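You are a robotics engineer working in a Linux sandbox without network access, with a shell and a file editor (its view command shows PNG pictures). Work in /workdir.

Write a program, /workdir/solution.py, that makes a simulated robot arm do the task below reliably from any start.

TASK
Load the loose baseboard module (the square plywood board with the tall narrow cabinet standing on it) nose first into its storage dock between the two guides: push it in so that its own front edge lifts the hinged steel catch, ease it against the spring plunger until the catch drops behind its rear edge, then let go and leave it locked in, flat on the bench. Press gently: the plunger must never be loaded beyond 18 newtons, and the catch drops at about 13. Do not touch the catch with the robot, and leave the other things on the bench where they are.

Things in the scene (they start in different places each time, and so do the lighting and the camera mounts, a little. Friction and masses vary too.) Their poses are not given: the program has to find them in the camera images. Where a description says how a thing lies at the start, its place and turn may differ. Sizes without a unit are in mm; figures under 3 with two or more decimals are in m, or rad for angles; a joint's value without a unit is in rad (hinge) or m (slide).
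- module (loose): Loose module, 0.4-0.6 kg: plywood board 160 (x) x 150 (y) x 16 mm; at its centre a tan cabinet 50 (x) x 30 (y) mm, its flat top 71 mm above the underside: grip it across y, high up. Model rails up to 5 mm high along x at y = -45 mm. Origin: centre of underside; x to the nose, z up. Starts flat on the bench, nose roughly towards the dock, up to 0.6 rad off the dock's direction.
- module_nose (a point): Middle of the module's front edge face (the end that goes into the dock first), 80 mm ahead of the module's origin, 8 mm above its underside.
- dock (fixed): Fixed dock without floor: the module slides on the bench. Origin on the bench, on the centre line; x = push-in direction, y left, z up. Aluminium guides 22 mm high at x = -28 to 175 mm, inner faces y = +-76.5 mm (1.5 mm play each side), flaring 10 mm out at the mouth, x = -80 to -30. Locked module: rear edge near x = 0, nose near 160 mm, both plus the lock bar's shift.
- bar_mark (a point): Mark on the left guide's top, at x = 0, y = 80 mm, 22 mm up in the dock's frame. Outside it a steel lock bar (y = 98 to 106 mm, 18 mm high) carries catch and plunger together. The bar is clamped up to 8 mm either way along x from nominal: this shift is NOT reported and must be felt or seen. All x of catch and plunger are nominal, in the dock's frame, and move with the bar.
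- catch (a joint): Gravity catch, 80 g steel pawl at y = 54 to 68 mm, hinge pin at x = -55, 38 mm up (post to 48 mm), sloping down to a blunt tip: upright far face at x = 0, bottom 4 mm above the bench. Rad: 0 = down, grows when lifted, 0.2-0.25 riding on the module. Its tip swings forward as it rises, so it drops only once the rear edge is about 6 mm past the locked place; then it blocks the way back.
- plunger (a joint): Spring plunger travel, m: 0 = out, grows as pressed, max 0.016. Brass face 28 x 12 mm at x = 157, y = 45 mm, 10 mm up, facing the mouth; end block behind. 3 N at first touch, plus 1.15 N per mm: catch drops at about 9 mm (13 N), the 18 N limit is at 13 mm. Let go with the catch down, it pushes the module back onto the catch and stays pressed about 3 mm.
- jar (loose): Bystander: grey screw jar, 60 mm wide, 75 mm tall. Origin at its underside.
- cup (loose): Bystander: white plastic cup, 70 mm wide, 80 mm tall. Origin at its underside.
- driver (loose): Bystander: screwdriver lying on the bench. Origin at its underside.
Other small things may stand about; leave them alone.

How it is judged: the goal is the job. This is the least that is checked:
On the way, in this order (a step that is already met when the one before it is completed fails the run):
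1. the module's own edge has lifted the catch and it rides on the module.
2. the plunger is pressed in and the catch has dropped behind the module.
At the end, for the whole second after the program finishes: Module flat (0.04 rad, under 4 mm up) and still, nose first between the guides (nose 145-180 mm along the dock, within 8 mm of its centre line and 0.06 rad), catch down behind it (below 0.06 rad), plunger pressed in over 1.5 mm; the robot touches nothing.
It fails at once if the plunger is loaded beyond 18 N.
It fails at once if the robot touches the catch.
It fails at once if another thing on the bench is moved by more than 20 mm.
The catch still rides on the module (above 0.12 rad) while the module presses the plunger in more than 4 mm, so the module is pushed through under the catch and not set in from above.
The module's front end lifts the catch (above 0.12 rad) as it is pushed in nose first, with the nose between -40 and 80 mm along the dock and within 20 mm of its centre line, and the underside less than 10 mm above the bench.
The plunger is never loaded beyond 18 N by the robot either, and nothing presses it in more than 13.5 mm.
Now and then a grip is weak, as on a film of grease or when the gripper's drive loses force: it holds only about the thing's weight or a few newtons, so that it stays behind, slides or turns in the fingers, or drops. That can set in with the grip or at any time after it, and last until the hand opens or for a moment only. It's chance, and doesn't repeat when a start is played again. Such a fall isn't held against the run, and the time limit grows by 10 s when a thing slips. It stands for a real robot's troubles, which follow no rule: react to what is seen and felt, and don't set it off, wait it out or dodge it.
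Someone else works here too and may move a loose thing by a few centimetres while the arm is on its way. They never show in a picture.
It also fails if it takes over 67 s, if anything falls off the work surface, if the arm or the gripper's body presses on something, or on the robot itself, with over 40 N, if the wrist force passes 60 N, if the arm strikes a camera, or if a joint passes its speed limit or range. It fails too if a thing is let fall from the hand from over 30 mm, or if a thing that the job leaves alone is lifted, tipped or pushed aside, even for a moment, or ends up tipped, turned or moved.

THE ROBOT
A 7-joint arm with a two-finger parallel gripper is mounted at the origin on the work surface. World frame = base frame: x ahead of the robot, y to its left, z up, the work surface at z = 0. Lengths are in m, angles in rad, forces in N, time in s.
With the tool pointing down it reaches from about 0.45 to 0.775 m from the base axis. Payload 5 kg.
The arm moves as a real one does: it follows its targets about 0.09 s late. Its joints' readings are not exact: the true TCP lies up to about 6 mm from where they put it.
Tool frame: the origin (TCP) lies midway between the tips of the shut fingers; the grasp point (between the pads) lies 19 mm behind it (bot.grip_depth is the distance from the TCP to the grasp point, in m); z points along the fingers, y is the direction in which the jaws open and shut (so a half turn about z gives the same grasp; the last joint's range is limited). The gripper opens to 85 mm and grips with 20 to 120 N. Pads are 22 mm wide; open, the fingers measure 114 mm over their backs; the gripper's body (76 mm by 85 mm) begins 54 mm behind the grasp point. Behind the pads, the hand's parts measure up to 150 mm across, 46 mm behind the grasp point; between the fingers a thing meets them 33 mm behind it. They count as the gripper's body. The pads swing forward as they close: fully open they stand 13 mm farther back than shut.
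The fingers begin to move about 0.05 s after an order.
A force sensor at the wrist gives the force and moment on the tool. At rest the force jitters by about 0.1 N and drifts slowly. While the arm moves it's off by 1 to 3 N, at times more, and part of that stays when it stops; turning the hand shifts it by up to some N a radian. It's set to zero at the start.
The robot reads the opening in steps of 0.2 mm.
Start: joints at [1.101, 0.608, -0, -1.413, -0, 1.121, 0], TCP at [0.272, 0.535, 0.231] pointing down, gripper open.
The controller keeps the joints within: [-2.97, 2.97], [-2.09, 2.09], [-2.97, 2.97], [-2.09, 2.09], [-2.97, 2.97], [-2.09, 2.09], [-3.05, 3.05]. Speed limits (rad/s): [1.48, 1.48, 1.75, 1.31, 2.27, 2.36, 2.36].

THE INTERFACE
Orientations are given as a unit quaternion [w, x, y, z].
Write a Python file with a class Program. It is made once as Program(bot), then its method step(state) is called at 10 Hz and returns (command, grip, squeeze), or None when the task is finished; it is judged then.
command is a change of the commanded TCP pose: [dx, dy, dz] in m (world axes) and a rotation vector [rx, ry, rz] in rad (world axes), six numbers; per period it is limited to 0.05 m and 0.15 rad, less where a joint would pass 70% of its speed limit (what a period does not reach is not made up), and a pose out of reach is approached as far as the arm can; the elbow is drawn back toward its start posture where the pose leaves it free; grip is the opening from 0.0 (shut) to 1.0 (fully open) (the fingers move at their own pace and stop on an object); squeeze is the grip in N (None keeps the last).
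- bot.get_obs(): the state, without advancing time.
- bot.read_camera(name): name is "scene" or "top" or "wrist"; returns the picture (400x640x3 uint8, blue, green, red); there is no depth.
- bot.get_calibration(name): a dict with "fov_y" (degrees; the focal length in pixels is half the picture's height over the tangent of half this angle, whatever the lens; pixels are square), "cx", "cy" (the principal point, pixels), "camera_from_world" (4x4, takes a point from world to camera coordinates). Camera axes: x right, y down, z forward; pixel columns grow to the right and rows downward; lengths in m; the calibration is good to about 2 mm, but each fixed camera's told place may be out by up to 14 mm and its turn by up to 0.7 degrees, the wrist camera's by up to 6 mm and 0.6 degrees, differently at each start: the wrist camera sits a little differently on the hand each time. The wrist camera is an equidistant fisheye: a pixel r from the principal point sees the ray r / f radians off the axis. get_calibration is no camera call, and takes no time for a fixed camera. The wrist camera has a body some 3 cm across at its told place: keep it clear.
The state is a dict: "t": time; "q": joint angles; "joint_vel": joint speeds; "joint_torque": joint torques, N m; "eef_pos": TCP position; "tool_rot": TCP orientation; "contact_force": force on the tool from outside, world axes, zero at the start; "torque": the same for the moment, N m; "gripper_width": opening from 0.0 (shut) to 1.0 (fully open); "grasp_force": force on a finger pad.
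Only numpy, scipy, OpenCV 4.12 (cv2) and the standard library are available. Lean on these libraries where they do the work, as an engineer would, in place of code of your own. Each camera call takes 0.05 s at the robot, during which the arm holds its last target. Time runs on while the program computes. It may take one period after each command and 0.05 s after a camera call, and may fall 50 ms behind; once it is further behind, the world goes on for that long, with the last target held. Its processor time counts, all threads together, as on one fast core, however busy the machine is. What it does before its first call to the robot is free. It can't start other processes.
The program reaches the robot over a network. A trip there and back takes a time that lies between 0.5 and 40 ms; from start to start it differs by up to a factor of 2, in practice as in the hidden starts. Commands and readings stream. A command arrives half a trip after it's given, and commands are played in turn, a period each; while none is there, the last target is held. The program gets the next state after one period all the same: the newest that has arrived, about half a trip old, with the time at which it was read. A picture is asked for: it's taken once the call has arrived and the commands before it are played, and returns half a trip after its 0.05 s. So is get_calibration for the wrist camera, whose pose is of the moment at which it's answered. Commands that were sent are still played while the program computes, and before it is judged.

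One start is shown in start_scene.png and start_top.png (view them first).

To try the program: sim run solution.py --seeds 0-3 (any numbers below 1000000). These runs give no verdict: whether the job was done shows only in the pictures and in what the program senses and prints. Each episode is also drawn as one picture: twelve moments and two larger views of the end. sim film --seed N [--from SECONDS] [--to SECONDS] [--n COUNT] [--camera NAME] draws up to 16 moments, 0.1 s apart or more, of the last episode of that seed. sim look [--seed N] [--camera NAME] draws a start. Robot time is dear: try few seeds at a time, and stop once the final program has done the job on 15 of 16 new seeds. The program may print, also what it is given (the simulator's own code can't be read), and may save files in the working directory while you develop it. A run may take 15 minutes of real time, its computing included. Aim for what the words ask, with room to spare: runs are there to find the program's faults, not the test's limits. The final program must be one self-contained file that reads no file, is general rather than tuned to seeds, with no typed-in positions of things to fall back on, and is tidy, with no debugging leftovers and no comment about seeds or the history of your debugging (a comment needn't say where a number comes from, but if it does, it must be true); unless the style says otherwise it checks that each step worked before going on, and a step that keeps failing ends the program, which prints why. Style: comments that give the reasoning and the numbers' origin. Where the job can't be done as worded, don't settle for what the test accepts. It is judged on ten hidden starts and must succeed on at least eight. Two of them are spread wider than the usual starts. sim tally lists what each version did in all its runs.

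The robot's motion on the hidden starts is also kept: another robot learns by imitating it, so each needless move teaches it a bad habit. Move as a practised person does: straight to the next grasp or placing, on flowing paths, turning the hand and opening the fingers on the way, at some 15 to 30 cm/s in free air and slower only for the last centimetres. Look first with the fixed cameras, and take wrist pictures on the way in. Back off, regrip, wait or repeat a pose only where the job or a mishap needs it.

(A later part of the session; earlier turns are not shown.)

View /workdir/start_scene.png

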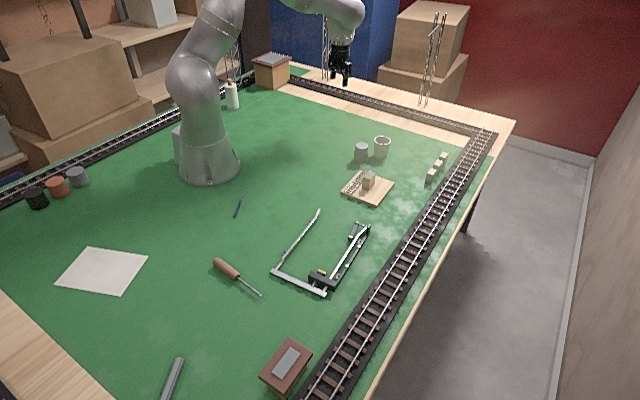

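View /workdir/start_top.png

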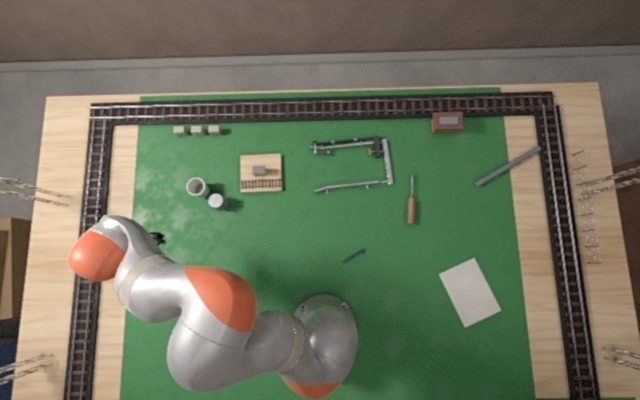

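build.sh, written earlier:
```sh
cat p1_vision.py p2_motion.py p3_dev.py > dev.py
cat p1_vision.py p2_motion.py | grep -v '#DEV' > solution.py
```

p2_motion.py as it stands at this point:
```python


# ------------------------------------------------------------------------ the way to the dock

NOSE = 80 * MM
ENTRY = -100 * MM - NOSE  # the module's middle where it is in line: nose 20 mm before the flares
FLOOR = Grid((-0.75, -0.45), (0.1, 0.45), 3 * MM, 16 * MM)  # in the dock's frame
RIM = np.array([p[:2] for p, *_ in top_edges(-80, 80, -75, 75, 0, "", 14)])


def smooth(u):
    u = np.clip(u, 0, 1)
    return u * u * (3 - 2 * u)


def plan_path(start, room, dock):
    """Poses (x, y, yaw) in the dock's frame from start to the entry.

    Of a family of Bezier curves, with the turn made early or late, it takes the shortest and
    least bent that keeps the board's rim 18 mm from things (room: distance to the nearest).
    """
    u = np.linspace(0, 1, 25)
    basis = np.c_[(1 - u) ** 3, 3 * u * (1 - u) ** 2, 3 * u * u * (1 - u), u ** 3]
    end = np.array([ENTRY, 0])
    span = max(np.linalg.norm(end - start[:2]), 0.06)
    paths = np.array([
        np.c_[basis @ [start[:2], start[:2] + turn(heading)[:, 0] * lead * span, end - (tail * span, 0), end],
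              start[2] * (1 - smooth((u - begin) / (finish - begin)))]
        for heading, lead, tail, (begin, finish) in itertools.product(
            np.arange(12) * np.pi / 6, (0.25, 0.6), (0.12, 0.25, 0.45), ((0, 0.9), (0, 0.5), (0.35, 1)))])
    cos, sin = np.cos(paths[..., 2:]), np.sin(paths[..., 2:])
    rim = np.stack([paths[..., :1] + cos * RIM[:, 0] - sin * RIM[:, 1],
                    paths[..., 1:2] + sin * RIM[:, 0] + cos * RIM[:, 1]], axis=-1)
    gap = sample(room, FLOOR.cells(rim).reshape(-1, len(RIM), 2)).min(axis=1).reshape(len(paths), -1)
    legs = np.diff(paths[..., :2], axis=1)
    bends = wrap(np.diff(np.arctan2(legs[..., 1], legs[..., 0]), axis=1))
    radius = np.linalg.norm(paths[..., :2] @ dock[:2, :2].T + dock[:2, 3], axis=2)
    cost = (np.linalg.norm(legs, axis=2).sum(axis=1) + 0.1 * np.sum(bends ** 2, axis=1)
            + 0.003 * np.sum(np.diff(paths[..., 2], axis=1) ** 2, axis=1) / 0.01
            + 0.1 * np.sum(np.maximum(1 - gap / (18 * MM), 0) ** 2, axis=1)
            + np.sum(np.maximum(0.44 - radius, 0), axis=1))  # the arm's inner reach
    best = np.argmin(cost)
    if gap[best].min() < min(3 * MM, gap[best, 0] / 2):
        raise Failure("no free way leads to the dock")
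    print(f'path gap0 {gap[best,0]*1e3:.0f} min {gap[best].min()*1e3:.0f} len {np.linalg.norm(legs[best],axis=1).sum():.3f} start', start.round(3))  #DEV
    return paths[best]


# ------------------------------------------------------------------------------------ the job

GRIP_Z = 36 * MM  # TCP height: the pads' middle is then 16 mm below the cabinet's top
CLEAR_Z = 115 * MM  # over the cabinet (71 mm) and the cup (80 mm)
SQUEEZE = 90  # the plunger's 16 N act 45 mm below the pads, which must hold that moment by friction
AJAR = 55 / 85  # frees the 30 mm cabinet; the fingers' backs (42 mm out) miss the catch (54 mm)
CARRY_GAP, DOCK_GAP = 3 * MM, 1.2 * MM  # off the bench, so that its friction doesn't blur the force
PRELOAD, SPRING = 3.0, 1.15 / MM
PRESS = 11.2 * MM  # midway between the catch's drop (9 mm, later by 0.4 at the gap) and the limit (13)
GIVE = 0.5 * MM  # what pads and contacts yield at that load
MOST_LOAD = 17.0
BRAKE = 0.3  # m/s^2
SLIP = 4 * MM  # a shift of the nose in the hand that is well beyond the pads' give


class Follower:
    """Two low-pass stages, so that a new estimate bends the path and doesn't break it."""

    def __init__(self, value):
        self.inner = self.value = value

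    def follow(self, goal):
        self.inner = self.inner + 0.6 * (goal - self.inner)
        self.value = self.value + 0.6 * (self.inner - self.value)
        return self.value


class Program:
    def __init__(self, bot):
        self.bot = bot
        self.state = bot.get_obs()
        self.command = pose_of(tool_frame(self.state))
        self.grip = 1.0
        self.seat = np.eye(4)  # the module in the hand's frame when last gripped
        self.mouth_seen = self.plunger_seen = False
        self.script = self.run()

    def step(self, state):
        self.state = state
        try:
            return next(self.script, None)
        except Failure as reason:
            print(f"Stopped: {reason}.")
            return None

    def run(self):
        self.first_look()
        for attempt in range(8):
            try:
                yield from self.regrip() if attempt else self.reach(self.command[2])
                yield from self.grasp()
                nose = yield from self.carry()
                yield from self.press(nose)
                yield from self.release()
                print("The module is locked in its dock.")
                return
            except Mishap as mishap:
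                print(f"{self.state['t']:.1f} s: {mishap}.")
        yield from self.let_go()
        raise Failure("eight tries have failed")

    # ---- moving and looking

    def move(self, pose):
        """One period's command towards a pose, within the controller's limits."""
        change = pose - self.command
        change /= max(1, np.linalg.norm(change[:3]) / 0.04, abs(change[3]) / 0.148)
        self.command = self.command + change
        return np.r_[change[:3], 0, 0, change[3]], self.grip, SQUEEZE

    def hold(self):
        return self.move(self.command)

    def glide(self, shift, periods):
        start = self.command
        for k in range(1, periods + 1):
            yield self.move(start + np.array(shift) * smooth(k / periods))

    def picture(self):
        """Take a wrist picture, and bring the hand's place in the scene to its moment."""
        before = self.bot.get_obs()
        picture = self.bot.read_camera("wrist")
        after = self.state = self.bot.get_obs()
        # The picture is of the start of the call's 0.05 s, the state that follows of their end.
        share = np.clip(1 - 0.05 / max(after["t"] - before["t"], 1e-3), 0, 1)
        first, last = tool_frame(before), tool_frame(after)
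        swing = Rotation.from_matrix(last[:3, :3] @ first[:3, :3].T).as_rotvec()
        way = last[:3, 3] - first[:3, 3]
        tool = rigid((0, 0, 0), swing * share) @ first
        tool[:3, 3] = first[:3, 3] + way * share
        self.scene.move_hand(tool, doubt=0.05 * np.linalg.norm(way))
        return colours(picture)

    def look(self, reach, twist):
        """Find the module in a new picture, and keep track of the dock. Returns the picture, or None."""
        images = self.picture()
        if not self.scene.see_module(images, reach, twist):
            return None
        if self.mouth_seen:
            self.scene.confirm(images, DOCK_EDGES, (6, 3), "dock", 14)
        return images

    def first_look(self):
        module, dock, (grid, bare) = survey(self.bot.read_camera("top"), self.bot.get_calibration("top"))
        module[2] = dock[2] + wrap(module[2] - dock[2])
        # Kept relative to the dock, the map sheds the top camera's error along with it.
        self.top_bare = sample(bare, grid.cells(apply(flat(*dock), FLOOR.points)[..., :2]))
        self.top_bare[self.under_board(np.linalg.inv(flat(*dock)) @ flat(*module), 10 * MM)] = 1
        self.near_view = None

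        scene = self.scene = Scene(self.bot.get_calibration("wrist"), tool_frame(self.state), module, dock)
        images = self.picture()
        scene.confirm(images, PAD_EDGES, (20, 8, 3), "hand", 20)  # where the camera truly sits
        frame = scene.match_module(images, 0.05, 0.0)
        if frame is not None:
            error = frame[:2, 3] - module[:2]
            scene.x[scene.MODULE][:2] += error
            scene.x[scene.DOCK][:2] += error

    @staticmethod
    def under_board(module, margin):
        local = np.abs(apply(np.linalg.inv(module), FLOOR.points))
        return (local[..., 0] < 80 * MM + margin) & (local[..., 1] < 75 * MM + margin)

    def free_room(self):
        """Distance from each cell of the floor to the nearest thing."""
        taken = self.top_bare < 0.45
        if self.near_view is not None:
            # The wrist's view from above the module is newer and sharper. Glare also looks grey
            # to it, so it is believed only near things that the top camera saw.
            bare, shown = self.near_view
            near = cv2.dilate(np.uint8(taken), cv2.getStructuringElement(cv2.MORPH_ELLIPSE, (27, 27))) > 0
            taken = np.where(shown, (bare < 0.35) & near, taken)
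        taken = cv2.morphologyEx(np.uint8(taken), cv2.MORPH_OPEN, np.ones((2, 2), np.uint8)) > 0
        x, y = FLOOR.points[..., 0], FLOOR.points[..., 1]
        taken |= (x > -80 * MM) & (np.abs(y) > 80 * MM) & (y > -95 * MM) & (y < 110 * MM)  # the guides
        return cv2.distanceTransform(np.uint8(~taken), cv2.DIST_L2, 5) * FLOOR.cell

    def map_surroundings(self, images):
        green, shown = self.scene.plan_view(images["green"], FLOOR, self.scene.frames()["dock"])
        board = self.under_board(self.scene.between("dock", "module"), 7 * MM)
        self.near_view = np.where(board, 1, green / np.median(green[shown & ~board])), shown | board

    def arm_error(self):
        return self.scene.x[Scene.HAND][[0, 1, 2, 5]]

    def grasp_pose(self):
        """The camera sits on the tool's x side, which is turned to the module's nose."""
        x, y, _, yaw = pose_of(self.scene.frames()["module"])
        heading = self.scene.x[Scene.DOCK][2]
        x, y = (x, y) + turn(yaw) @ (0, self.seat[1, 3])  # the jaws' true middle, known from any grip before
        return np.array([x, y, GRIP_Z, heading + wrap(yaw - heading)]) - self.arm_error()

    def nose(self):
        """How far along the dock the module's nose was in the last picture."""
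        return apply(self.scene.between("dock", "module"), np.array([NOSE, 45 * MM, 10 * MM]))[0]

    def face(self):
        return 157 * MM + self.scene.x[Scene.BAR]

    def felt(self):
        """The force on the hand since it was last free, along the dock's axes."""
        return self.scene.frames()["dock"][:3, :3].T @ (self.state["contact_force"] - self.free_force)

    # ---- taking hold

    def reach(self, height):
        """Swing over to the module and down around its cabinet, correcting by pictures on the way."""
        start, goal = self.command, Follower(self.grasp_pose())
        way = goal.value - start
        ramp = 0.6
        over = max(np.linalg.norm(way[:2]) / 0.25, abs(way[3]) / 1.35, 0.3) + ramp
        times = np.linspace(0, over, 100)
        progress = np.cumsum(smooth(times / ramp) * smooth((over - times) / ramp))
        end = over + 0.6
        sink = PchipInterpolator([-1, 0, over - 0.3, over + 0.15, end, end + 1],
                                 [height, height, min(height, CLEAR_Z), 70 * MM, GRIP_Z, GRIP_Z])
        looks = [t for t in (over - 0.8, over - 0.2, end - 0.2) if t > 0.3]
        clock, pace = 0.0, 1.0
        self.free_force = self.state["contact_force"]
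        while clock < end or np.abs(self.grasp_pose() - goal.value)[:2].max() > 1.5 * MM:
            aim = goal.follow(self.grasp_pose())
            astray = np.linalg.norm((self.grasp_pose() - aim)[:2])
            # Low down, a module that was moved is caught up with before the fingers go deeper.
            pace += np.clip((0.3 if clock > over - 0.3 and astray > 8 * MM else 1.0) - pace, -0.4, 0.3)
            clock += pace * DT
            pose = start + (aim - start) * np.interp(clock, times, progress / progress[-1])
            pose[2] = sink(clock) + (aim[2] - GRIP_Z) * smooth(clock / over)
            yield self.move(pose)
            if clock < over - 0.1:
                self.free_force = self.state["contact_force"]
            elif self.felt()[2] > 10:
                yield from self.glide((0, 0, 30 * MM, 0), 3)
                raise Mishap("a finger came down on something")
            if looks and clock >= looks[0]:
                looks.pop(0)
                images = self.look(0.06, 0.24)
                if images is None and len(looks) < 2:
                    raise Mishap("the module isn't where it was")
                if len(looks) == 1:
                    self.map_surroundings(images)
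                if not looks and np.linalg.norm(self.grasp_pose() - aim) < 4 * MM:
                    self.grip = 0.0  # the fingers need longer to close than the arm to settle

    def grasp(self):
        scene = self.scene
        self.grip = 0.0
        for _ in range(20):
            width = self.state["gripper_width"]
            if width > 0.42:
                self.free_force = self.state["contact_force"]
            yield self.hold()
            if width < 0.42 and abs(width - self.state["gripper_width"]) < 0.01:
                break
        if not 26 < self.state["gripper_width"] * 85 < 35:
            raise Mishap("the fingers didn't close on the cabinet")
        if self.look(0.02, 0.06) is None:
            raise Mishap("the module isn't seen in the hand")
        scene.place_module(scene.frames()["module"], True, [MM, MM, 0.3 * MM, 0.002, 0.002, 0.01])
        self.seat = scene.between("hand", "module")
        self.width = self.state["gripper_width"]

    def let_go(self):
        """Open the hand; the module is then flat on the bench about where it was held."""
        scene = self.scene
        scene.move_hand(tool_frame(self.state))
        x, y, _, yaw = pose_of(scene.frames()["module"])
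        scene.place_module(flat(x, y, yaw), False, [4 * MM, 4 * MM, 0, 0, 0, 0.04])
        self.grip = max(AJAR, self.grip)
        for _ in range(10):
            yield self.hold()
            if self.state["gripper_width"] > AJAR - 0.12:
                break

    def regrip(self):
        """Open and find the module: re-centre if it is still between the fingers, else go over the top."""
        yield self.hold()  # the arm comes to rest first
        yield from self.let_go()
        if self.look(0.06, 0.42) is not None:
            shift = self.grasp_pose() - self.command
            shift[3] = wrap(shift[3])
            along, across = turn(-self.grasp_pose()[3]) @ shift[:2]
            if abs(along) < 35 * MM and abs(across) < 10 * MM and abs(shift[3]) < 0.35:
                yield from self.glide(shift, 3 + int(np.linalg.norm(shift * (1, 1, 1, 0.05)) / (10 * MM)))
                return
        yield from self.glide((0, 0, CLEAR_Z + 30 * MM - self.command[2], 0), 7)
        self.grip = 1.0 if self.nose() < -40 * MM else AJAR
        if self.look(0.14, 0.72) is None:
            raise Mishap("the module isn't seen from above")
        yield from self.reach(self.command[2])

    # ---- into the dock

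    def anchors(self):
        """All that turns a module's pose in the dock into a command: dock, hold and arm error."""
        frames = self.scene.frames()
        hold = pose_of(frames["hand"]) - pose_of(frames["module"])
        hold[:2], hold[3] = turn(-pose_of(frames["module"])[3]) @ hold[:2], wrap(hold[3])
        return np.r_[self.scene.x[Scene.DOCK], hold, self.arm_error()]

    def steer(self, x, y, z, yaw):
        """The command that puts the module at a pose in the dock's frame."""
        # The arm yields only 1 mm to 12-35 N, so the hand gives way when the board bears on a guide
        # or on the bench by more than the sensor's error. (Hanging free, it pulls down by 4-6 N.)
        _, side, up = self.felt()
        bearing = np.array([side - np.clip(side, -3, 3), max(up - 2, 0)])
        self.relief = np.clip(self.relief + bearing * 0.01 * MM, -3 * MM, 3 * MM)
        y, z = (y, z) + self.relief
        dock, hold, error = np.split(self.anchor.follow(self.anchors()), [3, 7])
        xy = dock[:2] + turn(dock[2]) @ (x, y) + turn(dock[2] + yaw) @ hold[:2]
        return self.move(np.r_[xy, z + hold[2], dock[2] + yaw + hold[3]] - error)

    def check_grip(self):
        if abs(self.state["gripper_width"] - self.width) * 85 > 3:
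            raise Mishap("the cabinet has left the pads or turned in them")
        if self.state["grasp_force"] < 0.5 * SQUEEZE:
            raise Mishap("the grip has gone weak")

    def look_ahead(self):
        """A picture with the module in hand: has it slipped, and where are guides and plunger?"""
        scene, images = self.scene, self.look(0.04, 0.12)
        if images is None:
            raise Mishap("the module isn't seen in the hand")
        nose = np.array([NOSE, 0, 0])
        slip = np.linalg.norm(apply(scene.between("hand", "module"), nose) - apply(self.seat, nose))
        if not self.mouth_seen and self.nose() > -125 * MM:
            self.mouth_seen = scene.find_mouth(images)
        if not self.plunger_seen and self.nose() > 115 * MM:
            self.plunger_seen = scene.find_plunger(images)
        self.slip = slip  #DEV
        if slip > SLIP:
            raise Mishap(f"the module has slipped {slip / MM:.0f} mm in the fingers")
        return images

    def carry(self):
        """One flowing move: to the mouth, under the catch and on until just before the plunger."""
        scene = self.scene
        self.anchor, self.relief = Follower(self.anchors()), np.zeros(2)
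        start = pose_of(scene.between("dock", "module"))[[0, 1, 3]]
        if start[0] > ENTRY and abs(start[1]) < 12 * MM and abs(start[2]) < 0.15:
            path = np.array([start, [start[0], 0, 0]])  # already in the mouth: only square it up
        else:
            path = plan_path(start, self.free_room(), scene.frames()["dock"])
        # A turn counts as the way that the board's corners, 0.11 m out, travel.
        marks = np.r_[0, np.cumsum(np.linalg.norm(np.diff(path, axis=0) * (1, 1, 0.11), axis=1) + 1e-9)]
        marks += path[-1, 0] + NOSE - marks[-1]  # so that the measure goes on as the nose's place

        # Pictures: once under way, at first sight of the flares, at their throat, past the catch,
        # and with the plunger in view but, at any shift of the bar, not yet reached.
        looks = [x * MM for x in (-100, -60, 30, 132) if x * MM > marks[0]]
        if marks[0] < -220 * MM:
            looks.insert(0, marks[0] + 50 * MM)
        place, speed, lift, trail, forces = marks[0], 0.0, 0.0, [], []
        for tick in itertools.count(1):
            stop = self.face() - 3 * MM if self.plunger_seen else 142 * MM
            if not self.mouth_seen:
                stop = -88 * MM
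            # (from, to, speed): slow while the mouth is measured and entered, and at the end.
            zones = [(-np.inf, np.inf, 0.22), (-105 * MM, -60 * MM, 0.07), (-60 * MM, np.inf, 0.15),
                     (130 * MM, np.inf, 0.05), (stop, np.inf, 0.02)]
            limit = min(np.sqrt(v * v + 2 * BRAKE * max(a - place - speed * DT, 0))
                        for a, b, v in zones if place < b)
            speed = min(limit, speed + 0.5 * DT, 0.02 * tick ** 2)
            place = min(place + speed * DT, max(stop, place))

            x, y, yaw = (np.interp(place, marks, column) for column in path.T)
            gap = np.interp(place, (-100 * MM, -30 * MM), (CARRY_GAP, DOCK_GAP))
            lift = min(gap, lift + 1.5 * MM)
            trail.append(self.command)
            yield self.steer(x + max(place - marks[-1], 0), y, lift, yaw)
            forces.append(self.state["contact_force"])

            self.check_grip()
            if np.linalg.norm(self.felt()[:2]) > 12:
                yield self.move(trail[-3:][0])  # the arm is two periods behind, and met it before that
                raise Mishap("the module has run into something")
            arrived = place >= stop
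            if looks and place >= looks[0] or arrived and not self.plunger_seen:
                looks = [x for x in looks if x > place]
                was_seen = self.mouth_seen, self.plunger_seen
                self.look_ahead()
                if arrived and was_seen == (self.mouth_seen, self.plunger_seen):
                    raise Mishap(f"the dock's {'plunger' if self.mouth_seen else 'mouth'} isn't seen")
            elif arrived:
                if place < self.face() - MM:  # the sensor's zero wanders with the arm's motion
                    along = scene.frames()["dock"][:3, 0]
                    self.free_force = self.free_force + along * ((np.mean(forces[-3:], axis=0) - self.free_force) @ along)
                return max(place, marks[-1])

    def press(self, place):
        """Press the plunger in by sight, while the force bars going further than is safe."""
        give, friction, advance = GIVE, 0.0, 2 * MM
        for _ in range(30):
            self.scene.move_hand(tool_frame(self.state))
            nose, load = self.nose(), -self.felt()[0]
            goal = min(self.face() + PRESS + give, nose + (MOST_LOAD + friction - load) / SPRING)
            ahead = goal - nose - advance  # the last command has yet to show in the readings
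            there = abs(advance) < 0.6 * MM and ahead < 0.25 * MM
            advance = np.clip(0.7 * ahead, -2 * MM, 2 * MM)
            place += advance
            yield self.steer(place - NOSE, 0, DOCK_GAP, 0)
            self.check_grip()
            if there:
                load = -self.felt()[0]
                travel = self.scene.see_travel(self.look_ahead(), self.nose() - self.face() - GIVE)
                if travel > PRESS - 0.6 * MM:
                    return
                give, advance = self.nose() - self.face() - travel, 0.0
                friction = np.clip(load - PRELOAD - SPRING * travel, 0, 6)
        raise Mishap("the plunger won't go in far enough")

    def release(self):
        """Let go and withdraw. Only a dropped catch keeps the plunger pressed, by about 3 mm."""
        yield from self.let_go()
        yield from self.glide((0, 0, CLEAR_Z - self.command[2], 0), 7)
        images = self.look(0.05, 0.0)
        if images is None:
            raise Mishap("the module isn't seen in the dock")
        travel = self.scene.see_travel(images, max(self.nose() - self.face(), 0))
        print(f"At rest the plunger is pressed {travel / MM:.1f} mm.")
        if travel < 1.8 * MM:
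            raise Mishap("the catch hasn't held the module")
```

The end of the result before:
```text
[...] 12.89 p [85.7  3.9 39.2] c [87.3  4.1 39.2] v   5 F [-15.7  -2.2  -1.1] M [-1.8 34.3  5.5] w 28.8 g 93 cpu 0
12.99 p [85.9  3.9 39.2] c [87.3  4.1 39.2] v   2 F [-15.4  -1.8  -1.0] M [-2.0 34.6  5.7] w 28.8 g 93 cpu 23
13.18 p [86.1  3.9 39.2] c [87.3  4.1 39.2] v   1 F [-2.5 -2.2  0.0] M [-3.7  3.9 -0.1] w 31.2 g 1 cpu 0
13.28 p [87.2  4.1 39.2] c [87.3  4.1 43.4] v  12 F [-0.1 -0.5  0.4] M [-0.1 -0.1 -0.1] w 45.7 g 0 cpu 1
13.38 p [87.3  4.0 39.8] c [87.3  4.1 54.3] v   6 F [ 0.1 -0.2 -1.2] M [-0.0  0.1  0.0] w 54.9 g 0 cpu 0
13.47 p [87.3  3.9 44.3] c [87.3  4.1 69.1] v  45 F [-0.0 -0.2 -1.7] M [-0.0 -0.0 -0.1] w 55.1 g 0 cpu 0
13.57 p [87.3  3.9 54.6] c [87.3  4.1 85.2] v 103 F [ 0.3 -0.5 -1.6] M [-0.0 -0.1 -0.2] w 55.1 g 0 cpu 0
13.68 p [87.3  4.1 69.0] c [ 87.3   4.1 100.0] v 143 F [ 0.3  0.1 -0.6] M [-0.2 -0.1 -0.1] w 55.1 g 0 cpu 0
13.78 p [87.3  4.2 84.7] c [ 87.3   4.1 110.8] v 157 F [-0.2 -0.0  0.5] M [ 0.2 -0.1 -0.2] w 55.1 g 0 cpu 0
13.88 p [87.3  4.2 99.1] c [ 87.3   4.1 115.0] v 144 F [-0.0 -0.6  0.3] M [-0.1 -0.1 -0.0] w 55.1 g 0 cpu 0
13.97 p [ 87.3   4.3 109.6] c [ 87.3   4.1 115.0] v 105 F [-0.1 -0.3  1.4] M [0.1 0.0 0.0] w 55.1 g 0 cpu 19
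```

```bash
cd /workdir; python3 - <<'E'
def rep(a,b):
    global s
    assert a in s,a
    s=s.replace(a,b)
s=open('p2_motion.py').read()
rep("SQUEEZE = 90","SQUEEZE = 55")
rep('''                yield self.move(trail[-3:][0])  # the arm is two periods behind, and met it before that
''','''                here = pose_of(tool_frame(self.state))[:2]  # the arm is behind its command
                back = (here - self.command[:2]) / (np.linalg.norm(here - self.command[:2]) + 1e-9)
                yield self.move(np.r_[here + back * 4 * MM, self.command[2:]])
''')
rep("            trail.append(self.command)\n","")
rep("place, speed, lift, trail, forces = marks[0], 0.0, 0.0, [], []","place, speed, lift, forces = marks[0], 0.0, 0.0, []")
open('p2_motion.py','w').write(s)
s=open('p3_dev.py').read()
rep("'q7max',","'gmax', max(l['grasp_force'] for l in s.log if l['grasp_force'] is not None).__round__(0), 'q7max',")
open('p3_dev.py','w').write(s)
E
sh build.sh; sim run dev.py --seeds 2-5 | cut -c1-175
```

```text
seed 2: ran (12.17 s, 0.19 s of it while the program computed)
  peaks (forces smoothed over 0.04 s; joint_speed as a share of its limit): {'wrist_N': 15.64, 'joint_speed': 0.41}; upsets: ['module was moved 19 mm at 2.2 s']
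  printed:
    pic  0.37 mod[-155.9 -143.6  0.0   30.0] trav -314.3 brass 0.0 slip 0.0 F [0. 0. 0.] inhand [-151.9  291.6  231.3] hand 31/32
    pic  2.35 mod[-143.1 -129.7  0.0   19.3] trav -301.0 brass 0.0 slip 0.0 F [ 2.   1.9 -1.4] inhand [103.   -4.2 152.7] module 121/123
    pic  3.02 mod[-144.6 -128.5 -0.0   30.8] trav -303.0 brass 0.0 slip 0.0 F [ 0.2  0.6 -3.2] inhand [  1.7  -5.6 110.6] module 82/82
    pic  3.71 mod[-144.1 -127.8 -0.0   33.2] trav -302.6 brass 0.0 slip 0.0 F [-1.2 -0.9 -2.7] inhand [ 0.2 -0.5 50.2] module 67/67
    path gap0 67 min 24 len 0.142 start [-0.224 -0.128  0.033]
    pic  4.39 mod[-143.7 -128.0  0.0   33.2] trav -302.3 brass 0.0 slip 0.0 F [0.8 0.2 4.4] inhand [-0.1 -0.2 35.7] module 63/64
    pic  4.97 mod[-140.8  -84.9  3.1   28.7] trav -299.1 brass 0.0 slip 0.1 F [ 1.5  5.5 -5. ] inhand [-0.1 -0.2 35.7] module 63/64
    pic  5.75 mod[-108.4   -3.7  1.5   24.7] trav -266.5 brass 0.0 slip 0.1 F [ 2.7  0.4 -5.2] inhand [-0.1 -0.2 35.6] module 62/64 mouth 5.5 -0.5 dock 32/35
    pic  6.43 mod[ -60.8   -0.3  2.0    0.6] trav -217.8 brass 0.0 slip 0.2 F [ 2.5 -0.1 -5.2] inhand [-0.1 -0.1 35.6] module 61/64 dock 70/74
    pic  7.12 mod[  20.3   -0.5  1.1    0.4] trav -136.7 brass 0.0 slip 0.2 F [ 4.6  0.4 -5.3] inhand [-0.2  0.1 35.6] module 52/64 dock 95/97
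    pic  8.09 mod[ 129.3   -0.6  1.5   -0.5] trav  -28.8 brass 0.0 slip 0.3 F [ 1.3 -0.5 -4.6] inhand [-0.3  0.1 35.6] module 64/64 dock 80/80 brass 35/36
    pic  9.88 mod[ 170.0   -0.3  0.0    2.1] trav   11.7 brass 11.1 slip 0.3 F [-15.8  -3.2  -0.7] inhand [-0.3  0.1 36.8] module 64/64 dock 55/55 brass 12/14
    At rest the plunger is pressed 3.2 mm.
    The module is locked in its dock.
    pic 10.86 mod[ 161.3   -0.4 -0.0   -8.3] trav    3.5 brass 3.2 slip 0.3 F [-0.5 -0.6  1.4] inhand [-10.3   1.5 110.5] module 76/76 dock 72/72 brass 12/14
    /workdir/data/r_218594_7204.pkl bar 0.0012 gmax 56.0 q7max 1.97 q4min -1.71
seed 3: ran (40.84 s, 0.19 s of it while the program computed)
  peaks (forces smoothed over 0.04 s; joint_speed as a share of its limit): {'wrist_N': 45.24, 'joint_speed': 0.44}; upsets: ['module was moved 25 mm at 1.4 s']
  printed:
    pic  0.37 mod[-345.2  -62.2  0.0 -315.0] trav -492.2 brass 0.0 slip 0.0 F [0. 0. 0.] inhand [-105.6  279.2  231.3] hand 32/32
    pic  2.45 mod[-366.2  -72.6  0.0 -304.0] trav -513.4 brass 0.0 slip 0.0 F [ 3.5  1.1 -1.6] inhand [ 48.9 -19.6 151.5] module 135/136
    pic  3.13 mod[-365.9  -71.9 -0.0 -303.6] trav -513.1 brass 0.0 slip 0.0 F [-0.2  0.  -2.8] inhand [  1.5  -4.1 111.7] module 83/83
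    pic  3.82 mod[-365.4  -71.3 -0.0 -304.3] trav -512.6 brass 0.0 slip 0.0 F [-1.1  0.6 -2.5] inhand [-0.1 -0.6 51.5] module 69/69
    path gap0 18 min 18 len 0.276 start [-0.445 -0.071 -0.304]
    pic  4.50 mod[-365.2  -71.5 -0.0 -304.1] trav -512.4 brass 0.0 slip 0.0 F [0.4 0.2 3.8] inhand [-0.3 -0.2 36.2] module 66/66
    pic  5.08 mod[-325.7  -54.1  2.7 -272.7] trav -473.5 brass 0.0 slip 0.1 F [ 7.2  2.7 -5.9] inhand [-0.3 -0.1 36.2] module 66/66
    pic  6.47 mod[-107.6   -6.2  2.3   23.2] trav -265.7 brass 0.0 slip 0.0 F [ 2.2  0.4 -6.1] inhand [-0.3 -0.1 36.2] module 66/66 mouth 1.0 2.5 dock 30/33
    pic  7.14 mod[ -63.1   -0.6  2.1    1.0] trav -220.2 brass 0.0 slip 0.1 F [ 1.7  0.4 -6.8] inhand [-0.3 -0.  36.2] module 64/66 dock 65/70
    pic  7.92 mod[  32.8   -0.4  0.9   -0.4] trav -124.1 brass 0.0 slip 0.3 F [ 4.8 -0.3 -5.6] inhand [-0.3 -0.1 36.4] module 59/66 dock 93/94
    pic  8.90 mod[ 132.3   -0.5  0.9   -0.2] trav  -17.7 brass 0.0 slip 0.4 F [ 1.4  0.1 -6.8] inhand [-0.4 -0.1 36.5] module 66/66 dock 80/80 brass 34/36
    12.3 s: the plunger won't go in far enough.
    pic 12.68 mod[ 150.3   -0.4 -0.0    7.4] trav   -0.0 brass 0.0 slip 0.4 F [-0.3  0.1 -0.5] inhand [-1.5  0.2 38. ] module 65/66 dock 68/68
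    pic 13.46 mod[ 150.3   -0.4 -0.0    8.9] trav   -0.1 brass 0.0 slip 0.4 F [ 1.  -0.6  3.3] inhand [-0.1 -0.2 36.1] module 66/66 dock 69/69
    16.6 s: the plunger won't go in far enough.
    pic 16.94 mod[ 150.5   -0.5 -0.0   10.2] trav    0.1 brass 0.0 slip 0.4 F [-0.5 -0.4 -0.1] inhand [-3.   0.3 37.5] module 65/65 dock 68/68
    pic 17.72 mod[ 150.4   -0.6 -0.0   13.1] trav   -0.2 brass 0.0 slip 0.4 F [-0.1 -0.2  2.8] inhand [-0.2 -0.1 36.2] module 66/66 dock 69/69
    17.8 s: the grip has gone weak.
    pic 18.20 mod[ 150.4   -0.5 -0.0   12.7] trav   -0.2 brass 0.0 slip 0.4 F [ 0.1  0.4 -0. ] inhand [-0.3 -0.  37.4] module 66/66 dock 69/69
    pic 18.98 mod[ 150.5   -0.5 -0.0   12.0] trav   -0.1 brass 0.0 slip 0.4 F [-0.2  0.4  3.6] inhand [ 0.1 -0.1 36.1] module 66/66 dock 69/69
    22.1 s: the plunger won't go in far enough.
    pic 22.47 mod[ 150.6   -0.5 -0.0   11.4] trav    0.1 brass 0.0 slip 0.4 F [-0.  -0.2  0.7] inhand [-2.9  0.4 37.6] module 65/65 dock 68/68
    pic 23.25 mod[ 150.4   -0.7 -0.0   14.0] trav   -0.2 brass 0.0 slip 0.4 F [-0.2  0.2  3.3] inhand [-0.2 -0.  36.2] module 66/66 dock 69/69
    pic 23.83 mod[ 150.9   -0.2  0.3    4.7] trav    0.7 brass 0.6 slip 0.5 F [-9.6  0.8 -7.7] inhand [-0.4 -0.  36.4] module 66/66 dock 68/68 brass 12/14
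    26.4 s: the plunger won't go in far enough.
    pic 26.82 mod[ 150.4   -0.7 -0.0   14.3] trav   -0.3 brass 0.6 slip 0.5 F [-0.1 -0.3 -0.3] inhand [-6.2  0.6 38.2] module 63/63 dock 67/67
    pic 27.60 mod[ 150.3   -0.8 -0.0   15.7] trav   -0.4 brass 0.6 slip 0.5 F [0.1 0.6 3. ] inhand [-0.1 -0.  36.1] module 66/66 dock 69/69
    30.7 s: the plunger won't go in far enough.
    pic 31.08 mod[ 150.7   -0.5 -0.0    8.9] trav    0.3 brass 0.6 slip 0.5 F [-0.6  0.3  0.3] inhand [-3.1  0.5 37.5] module 65/65 dock 68/68
    pic 31.87 mod[ 150.4   -0.7 -0.0   11.7] trav   -0.1 brass 0.6 slip 0.5 F [-0.1 -0.2  3.6] inhand [-0.3  0.  36.2] module 66/66 dock 69/69
    pic 32.45 mod[ 151.1   -0.3  0.3    6.3] trav    0.8 brass 0.8 slip 0.5 F [-14.9  -0.4  -5. ] inhand [-0.5  0.  36.4] module 66/66 dock 68/68 brass 12/14
    35.0 s: the plunger won't go in far enough.
    pic 35.42 mod[ 150.3   -0.7 -0.0   11.0] trav   -0.2 brass 0.8 slip 0.5 F [ 0.  -0.1  0.1] inhand [-3.   0.5 38.3] module 65/65 dock 68/68
    pic 36.21 mod[ 150.2   -0.9 -0.0   12.9] trav   -0.4 brass 0.8 slip 0.5 F [-0.  -0.3  4. ] inhand [-0.1  0.  36.1] module 66/66 dock 69/69
    39.3 s: the plunger won't go in far enough.
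    Stopped: eight tries have failed.
    /workdir/data/r_218618_7199.pkl bar -0.007 gmax 59.0 q7max 2.25 q4min -1.67
seed 4: ran (12.46 s, 0.19 s of it while the program computed)
  peaks (forces smoothed over 0.04 s; joint_speed as a share of its limit): {'wrist_N': 16.51, 'joint_speed': 0.4}
  printed:
    pic  0.38 mod[-317.9 -109.5  0.0  530.0] trav -508.7 brass 0.0 slip 0.0 F [0. 0. 0.] inhand [-53.4 264.4 231.3] hand 32/32
    pic  2.08 mod[-316.3 -110.2  0.0  531.0] trav -507.1 brass 0.0 slip 0.0 F [ 1.9  3.4 -1.8] inhand [ 75.3   8.5 152.7] module 135/136
    pic  2.76 mod[-316.4 -109.2 -0.0  528.5] trav -507.0 brass 0.0 slip 0.0 F [-0.1 -0.7 -2.9] inhand [  2.7  -2.4 105.8] module 84/84
    pic  3.45 mod[-316.3 -108.2  0.0  527.2] trav -506.8 brass 0.0 slip 0.0 F [-0.2 -0.1 -2.8] inhand [ 0.4 -0.7 45.5] module 69/69
    path gap0 34 min 24 len 0.243 start [-0.396 -0.108  0.529]
    pic  4.13 mod[-315.8 -108.2 -0.0  529.2] trav -506.4 brass 0.0 slip 0.0 F [0.1 0.7 3.3] inhand [ 0.1  0.  36.3] module 68/68
    pic  4.72 mod[-277.6  -86.3  0.5  506.6] trav -466.4 brass 0.0 slip 1.2 F [ 6.1  3.9 -4.9] inhand [-0.3  0.2 37.3] module 68/68
    pic  6.01 mod[-108.8   -6.5  2.5   -6.5] trav -265.5 brass 0.0 slip 1.4 F [ 2.9  0.6 -6.3] inhand [-0.2  0.2 37.5] module 68/68 mouth 4.0 5.5 dock 31/34
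    pic  6.70 mod[ -61.4   -0.8  1.7    2.1] trav -218.5 brass 0.0 slip 1.4 F [ 3.   0.7 -6.2] inhand [-0.2  0.4 37.6] module 68/68 dock 67/71
    pic  7.38 mod[  20.2    0.3  0.5    1.4] trav -136.8 brass 0.0 slip 2.7 F [ 5.4  0.1 -6.5] inhand [-0.3 -0.5 38. ] module 46/68 dock 100/102
    pic  8.38 mod[ 128.1   -0.0  0.3   -0.6] trav  -30.2 brass 0.0 slip 3.6 F [ 1.   2.  -6.5] inhand [-0.4 -0.8 39.1] module 68/68 dock 84/84 brass 34/36
    pic 10.16 mod[ 170.1   -0.5  0.0    4.2] trav   11.6 brass 11.1 slip 3.5 F [-16.6  -0.7  -1.5] inhand [-0.7 -0.5 40.3] module 68/68 dock 59/59 brass 14/14
    At rest the plunger is pressed 2.6 mm.
    The module is locked in its dock.
    pic 11.14 mod[ 161.3    0.9 -0.0   -2.3] trav    3.1 brass 2.6 slip 3.5 F [0.2 0.4 1.2] inhand [-10.7  -0.7 110.9] module 76/79 dock 71/76 brass 14/14
    /workdir/data/r_218592_7198.pkl bar 0.0013 gmax 57.0 q7max 1.83 q4min -1.75
seed 5: ran (42.34 s, 0.19 s of it while the program computed)
  peaks (forces smoothed over 0.04 s; joint_speed as a share of its limit): {'wrist_N': 39.9, 'joint_speed': 0.4}
  printed:
    pic  0.37 mod[-185.9  -74.0  0.0  615.0] trav -383.5 brass 0.0 slip 0.0 F [0. 0. 0.] inhand [-155.3  221.3  231.3] hand 26/32
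    pic  1.85 mod[-184.3  -75.0  0.0  603.3] trav -381.0 brass 0.0 slip 0.0 F [ 3.1  3.  -3.7] inhand [ 64.3  65.8 160. ] module 137/138
    pic  2.52 mod[-186.8  -72.6  0.0  611.0] trav -384.0 brass 0.0 slip 0.0 F [ 0.3  0.5 -3.3] inhand [  4.5  -2.3 110.4] module 88/88
    pic  3.21 mod[-186.7  -71.8 -0.0  610.1] trav -384.0 brass 0.0 slip 0.0 F [-1.   0.1 -2.7] inhand [ 0.2 -0.6 50.6] module 71/71
    path gap0 61 min 24 len 0.114 start [-0.266 -0.072  0.61 ]
    pic  3.89 mod[-186.0  -71.7  0.0  609.8] trav -383.2 brass 0.0 slip 0.0 F [ 0.7 -0.3  6.8] inhand [ 0.2  0.1 35.9] module 70/70
    pic  4.47 mod[-161.2  -43.5  3.1  426.0] trav -343.9 brass 0.0 slip 0.1 F [ 2.5  2.9 -4. ] inhand [ 0.2  0.2 35.8] module 70/70
    pic  5.25 mod[-103.5  -13.0  2.0   15.4] trav -261.2 brass 0.0 slip 0.2 F [ 1.9  0.3 -4. ] inhand [ 0.2  0.2 35.9] module 70/70 mouth 2.5 10.0 dock 24/32
    pic  5.93 mod[ -60.1   -2.5  2.2   22.0] trav -218.2 brass 0.0 slip 0.1 F [ 2.2 -0.2 -3.9] inhand [ 0.3  0.2 35.9] module 67/70 dock 66/69
    pic  6.62 mod[  23.3   -0.4  1.1   -0.5] trav -133.7 brass 0.0 slip 0.2 F [ 4.2  0.2 -5.3] inhand [ 0.4  0.4 35.9] module 57/70 dock 99/101
    pic  7.59 mod[ 130.1   -0.7  1.4   -1.5] trav  -19.6 brass -0.0 slip 0.2 F [ 1.9  0.  -4.8] inhand [ 0.4  0.3 35.9] module 70/70 dock 83/84 brass 35/36
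    11.0 s: the plunger won't go in far enough.
    pic 11.38 mod[ 150.4   -0.7 -0.0    7.4] trav    0.2 brass -0.0 slip 0.2 F [-0.   0.2  0.1] inhand [-4.9  0.9 37.8] module 67/67 dock 70/71
    pic 12.16 mod[ 150.2   -0.8 -0.0    7.4] trav    0.0 brass -0.0 slip 0.2 F [ 1.1 -0.9  7.2] inhand [-0.2  0.4 36.2] module 70/70 dock 70/72
    15.3 s: the plunger won't go in far enough.
    pic 15.63 mod[ 150.2   -0.5 -0.0    9.8] trav   -0.1 brass -0.0 slip 0.2 F [-0.4  0.1 -0. ] inhand [-3.8  0.9 37.6] module 68/68 dock 70/71
    pic 16.41 mod[ 150.2   -0.5 -0.0    9.4] trav   -0.1 brass -0.0 slip 0.2 F [ 0.1 -0.8  6.8] inhand [-0.1  0.5 36.1] module 70/70 dock 69/72
    19.5 s: the plunger won't go in far enough.
    pic 19.89 mod[ 150.6   -0.3 -0.0   10.9] trav    0.2 brass -0.0 slip 0.2 F [-0.2  0.2  0.5] inhand [-3.8  0.8 37.5] module 68/68 dock 70/71
    pic 20.68 mod[ 150.5   -0.5 -0.0   10.0] trav    0.2 brass -0.0 slip 0.2 F [ 0.  -0.2  6.2] inhand [-0.   0.5 36.2] module 70/70 dock 72/72
    23.8 s: the plunger won't go in far enough.
    pic 24.15 mod[ 150.7   -0.4 -0.0   11.7] trav    0.3 brass -0.0 slip 0.2 F [ 0.2 -0.3 -0.1] inhand [-3.8  0.9 37.6] module 68/68 dock 70/71
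    pic 24.93 mod[ 150.5   -0.5 -0.0   10.4] trav    0.2 brass -0.0 slip 0.2 F [ 0.3 -0.1  6.7] inhand [-0.1  0.6 36.2] module 70/70 dock 71/72
    28.0 s: the plunger won't go in far enough.
    pic 28.42 mod[ 150.6   -0.3 -0.0   12.7] trav    0.2 brass -0.0 slip 0.2 F [-0.3 -0.2  0.3] inhand [-3.9  0.9 37.6] module 67/67 dock 70/71
    pic 29.20 mod[ 150.5   -0.5 -0.0   10.9] trav    0.2 brass -0.0 slip 0.2 F [0.5 0.4 6.7] inhand [-0.   0.7 36.2] module 70/70 dock 71/72
    32.3 s: the plunger won't go in far enough.
    pic 32.67 mod[ 151.1   -0.5 -0.0   11.0] trav    0.7 brass -0.0 slip 0.2 F [-0.3 -0.   0.3] inhand [-6.8  1.1 37.9] module 66/66 dock 67/68
    pic 33.46 mod[ 150.9   -0.7 -0.0    6.8] trav    0.7 brass -0.0 slip 0.2 F [0.1 0.6 7.5] inhand [-0.1  0.7 36.2] module 70/70 dock 71/72
    36.6 s: the plunger won't go in far enough.
    pic 36.94 mod[ 150.5   -0.4 -0.0    9.8] trav    0.3 brass -0.0 slip 0.2 F [ 0.2 -0.4 -0.1] inhand [-4.4  1.  37.9] module 67/67 dock 70/71
    pic 37.72 mod[ 150.4   -0.7 -0.0    7.2] trav    0.2 brass -0.0 slip 0.2 F [0.3 1.3 8.3] inhand [-0.   0.8 36.2] module 69/69 dock 69/72
    40.8 s: the plunger won't go in far enough.
    Stopped: eight tries have failed.
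    /workdir/data/r_218621_7196.pkl bar -0.0072 gmax 58.0 q7max 1.8 q4min -1.95
seed 2 drawn, picture: /workdir/pics/film_25_2.png
seed 3 drawn, picture: /workdir/pics/film_25_3.png
seed 4 drawn, picture: /workdir/pics/film_25_4.png
seed 5 drawn, picture: /workdir/pics/film_25_5.png
4 run
```

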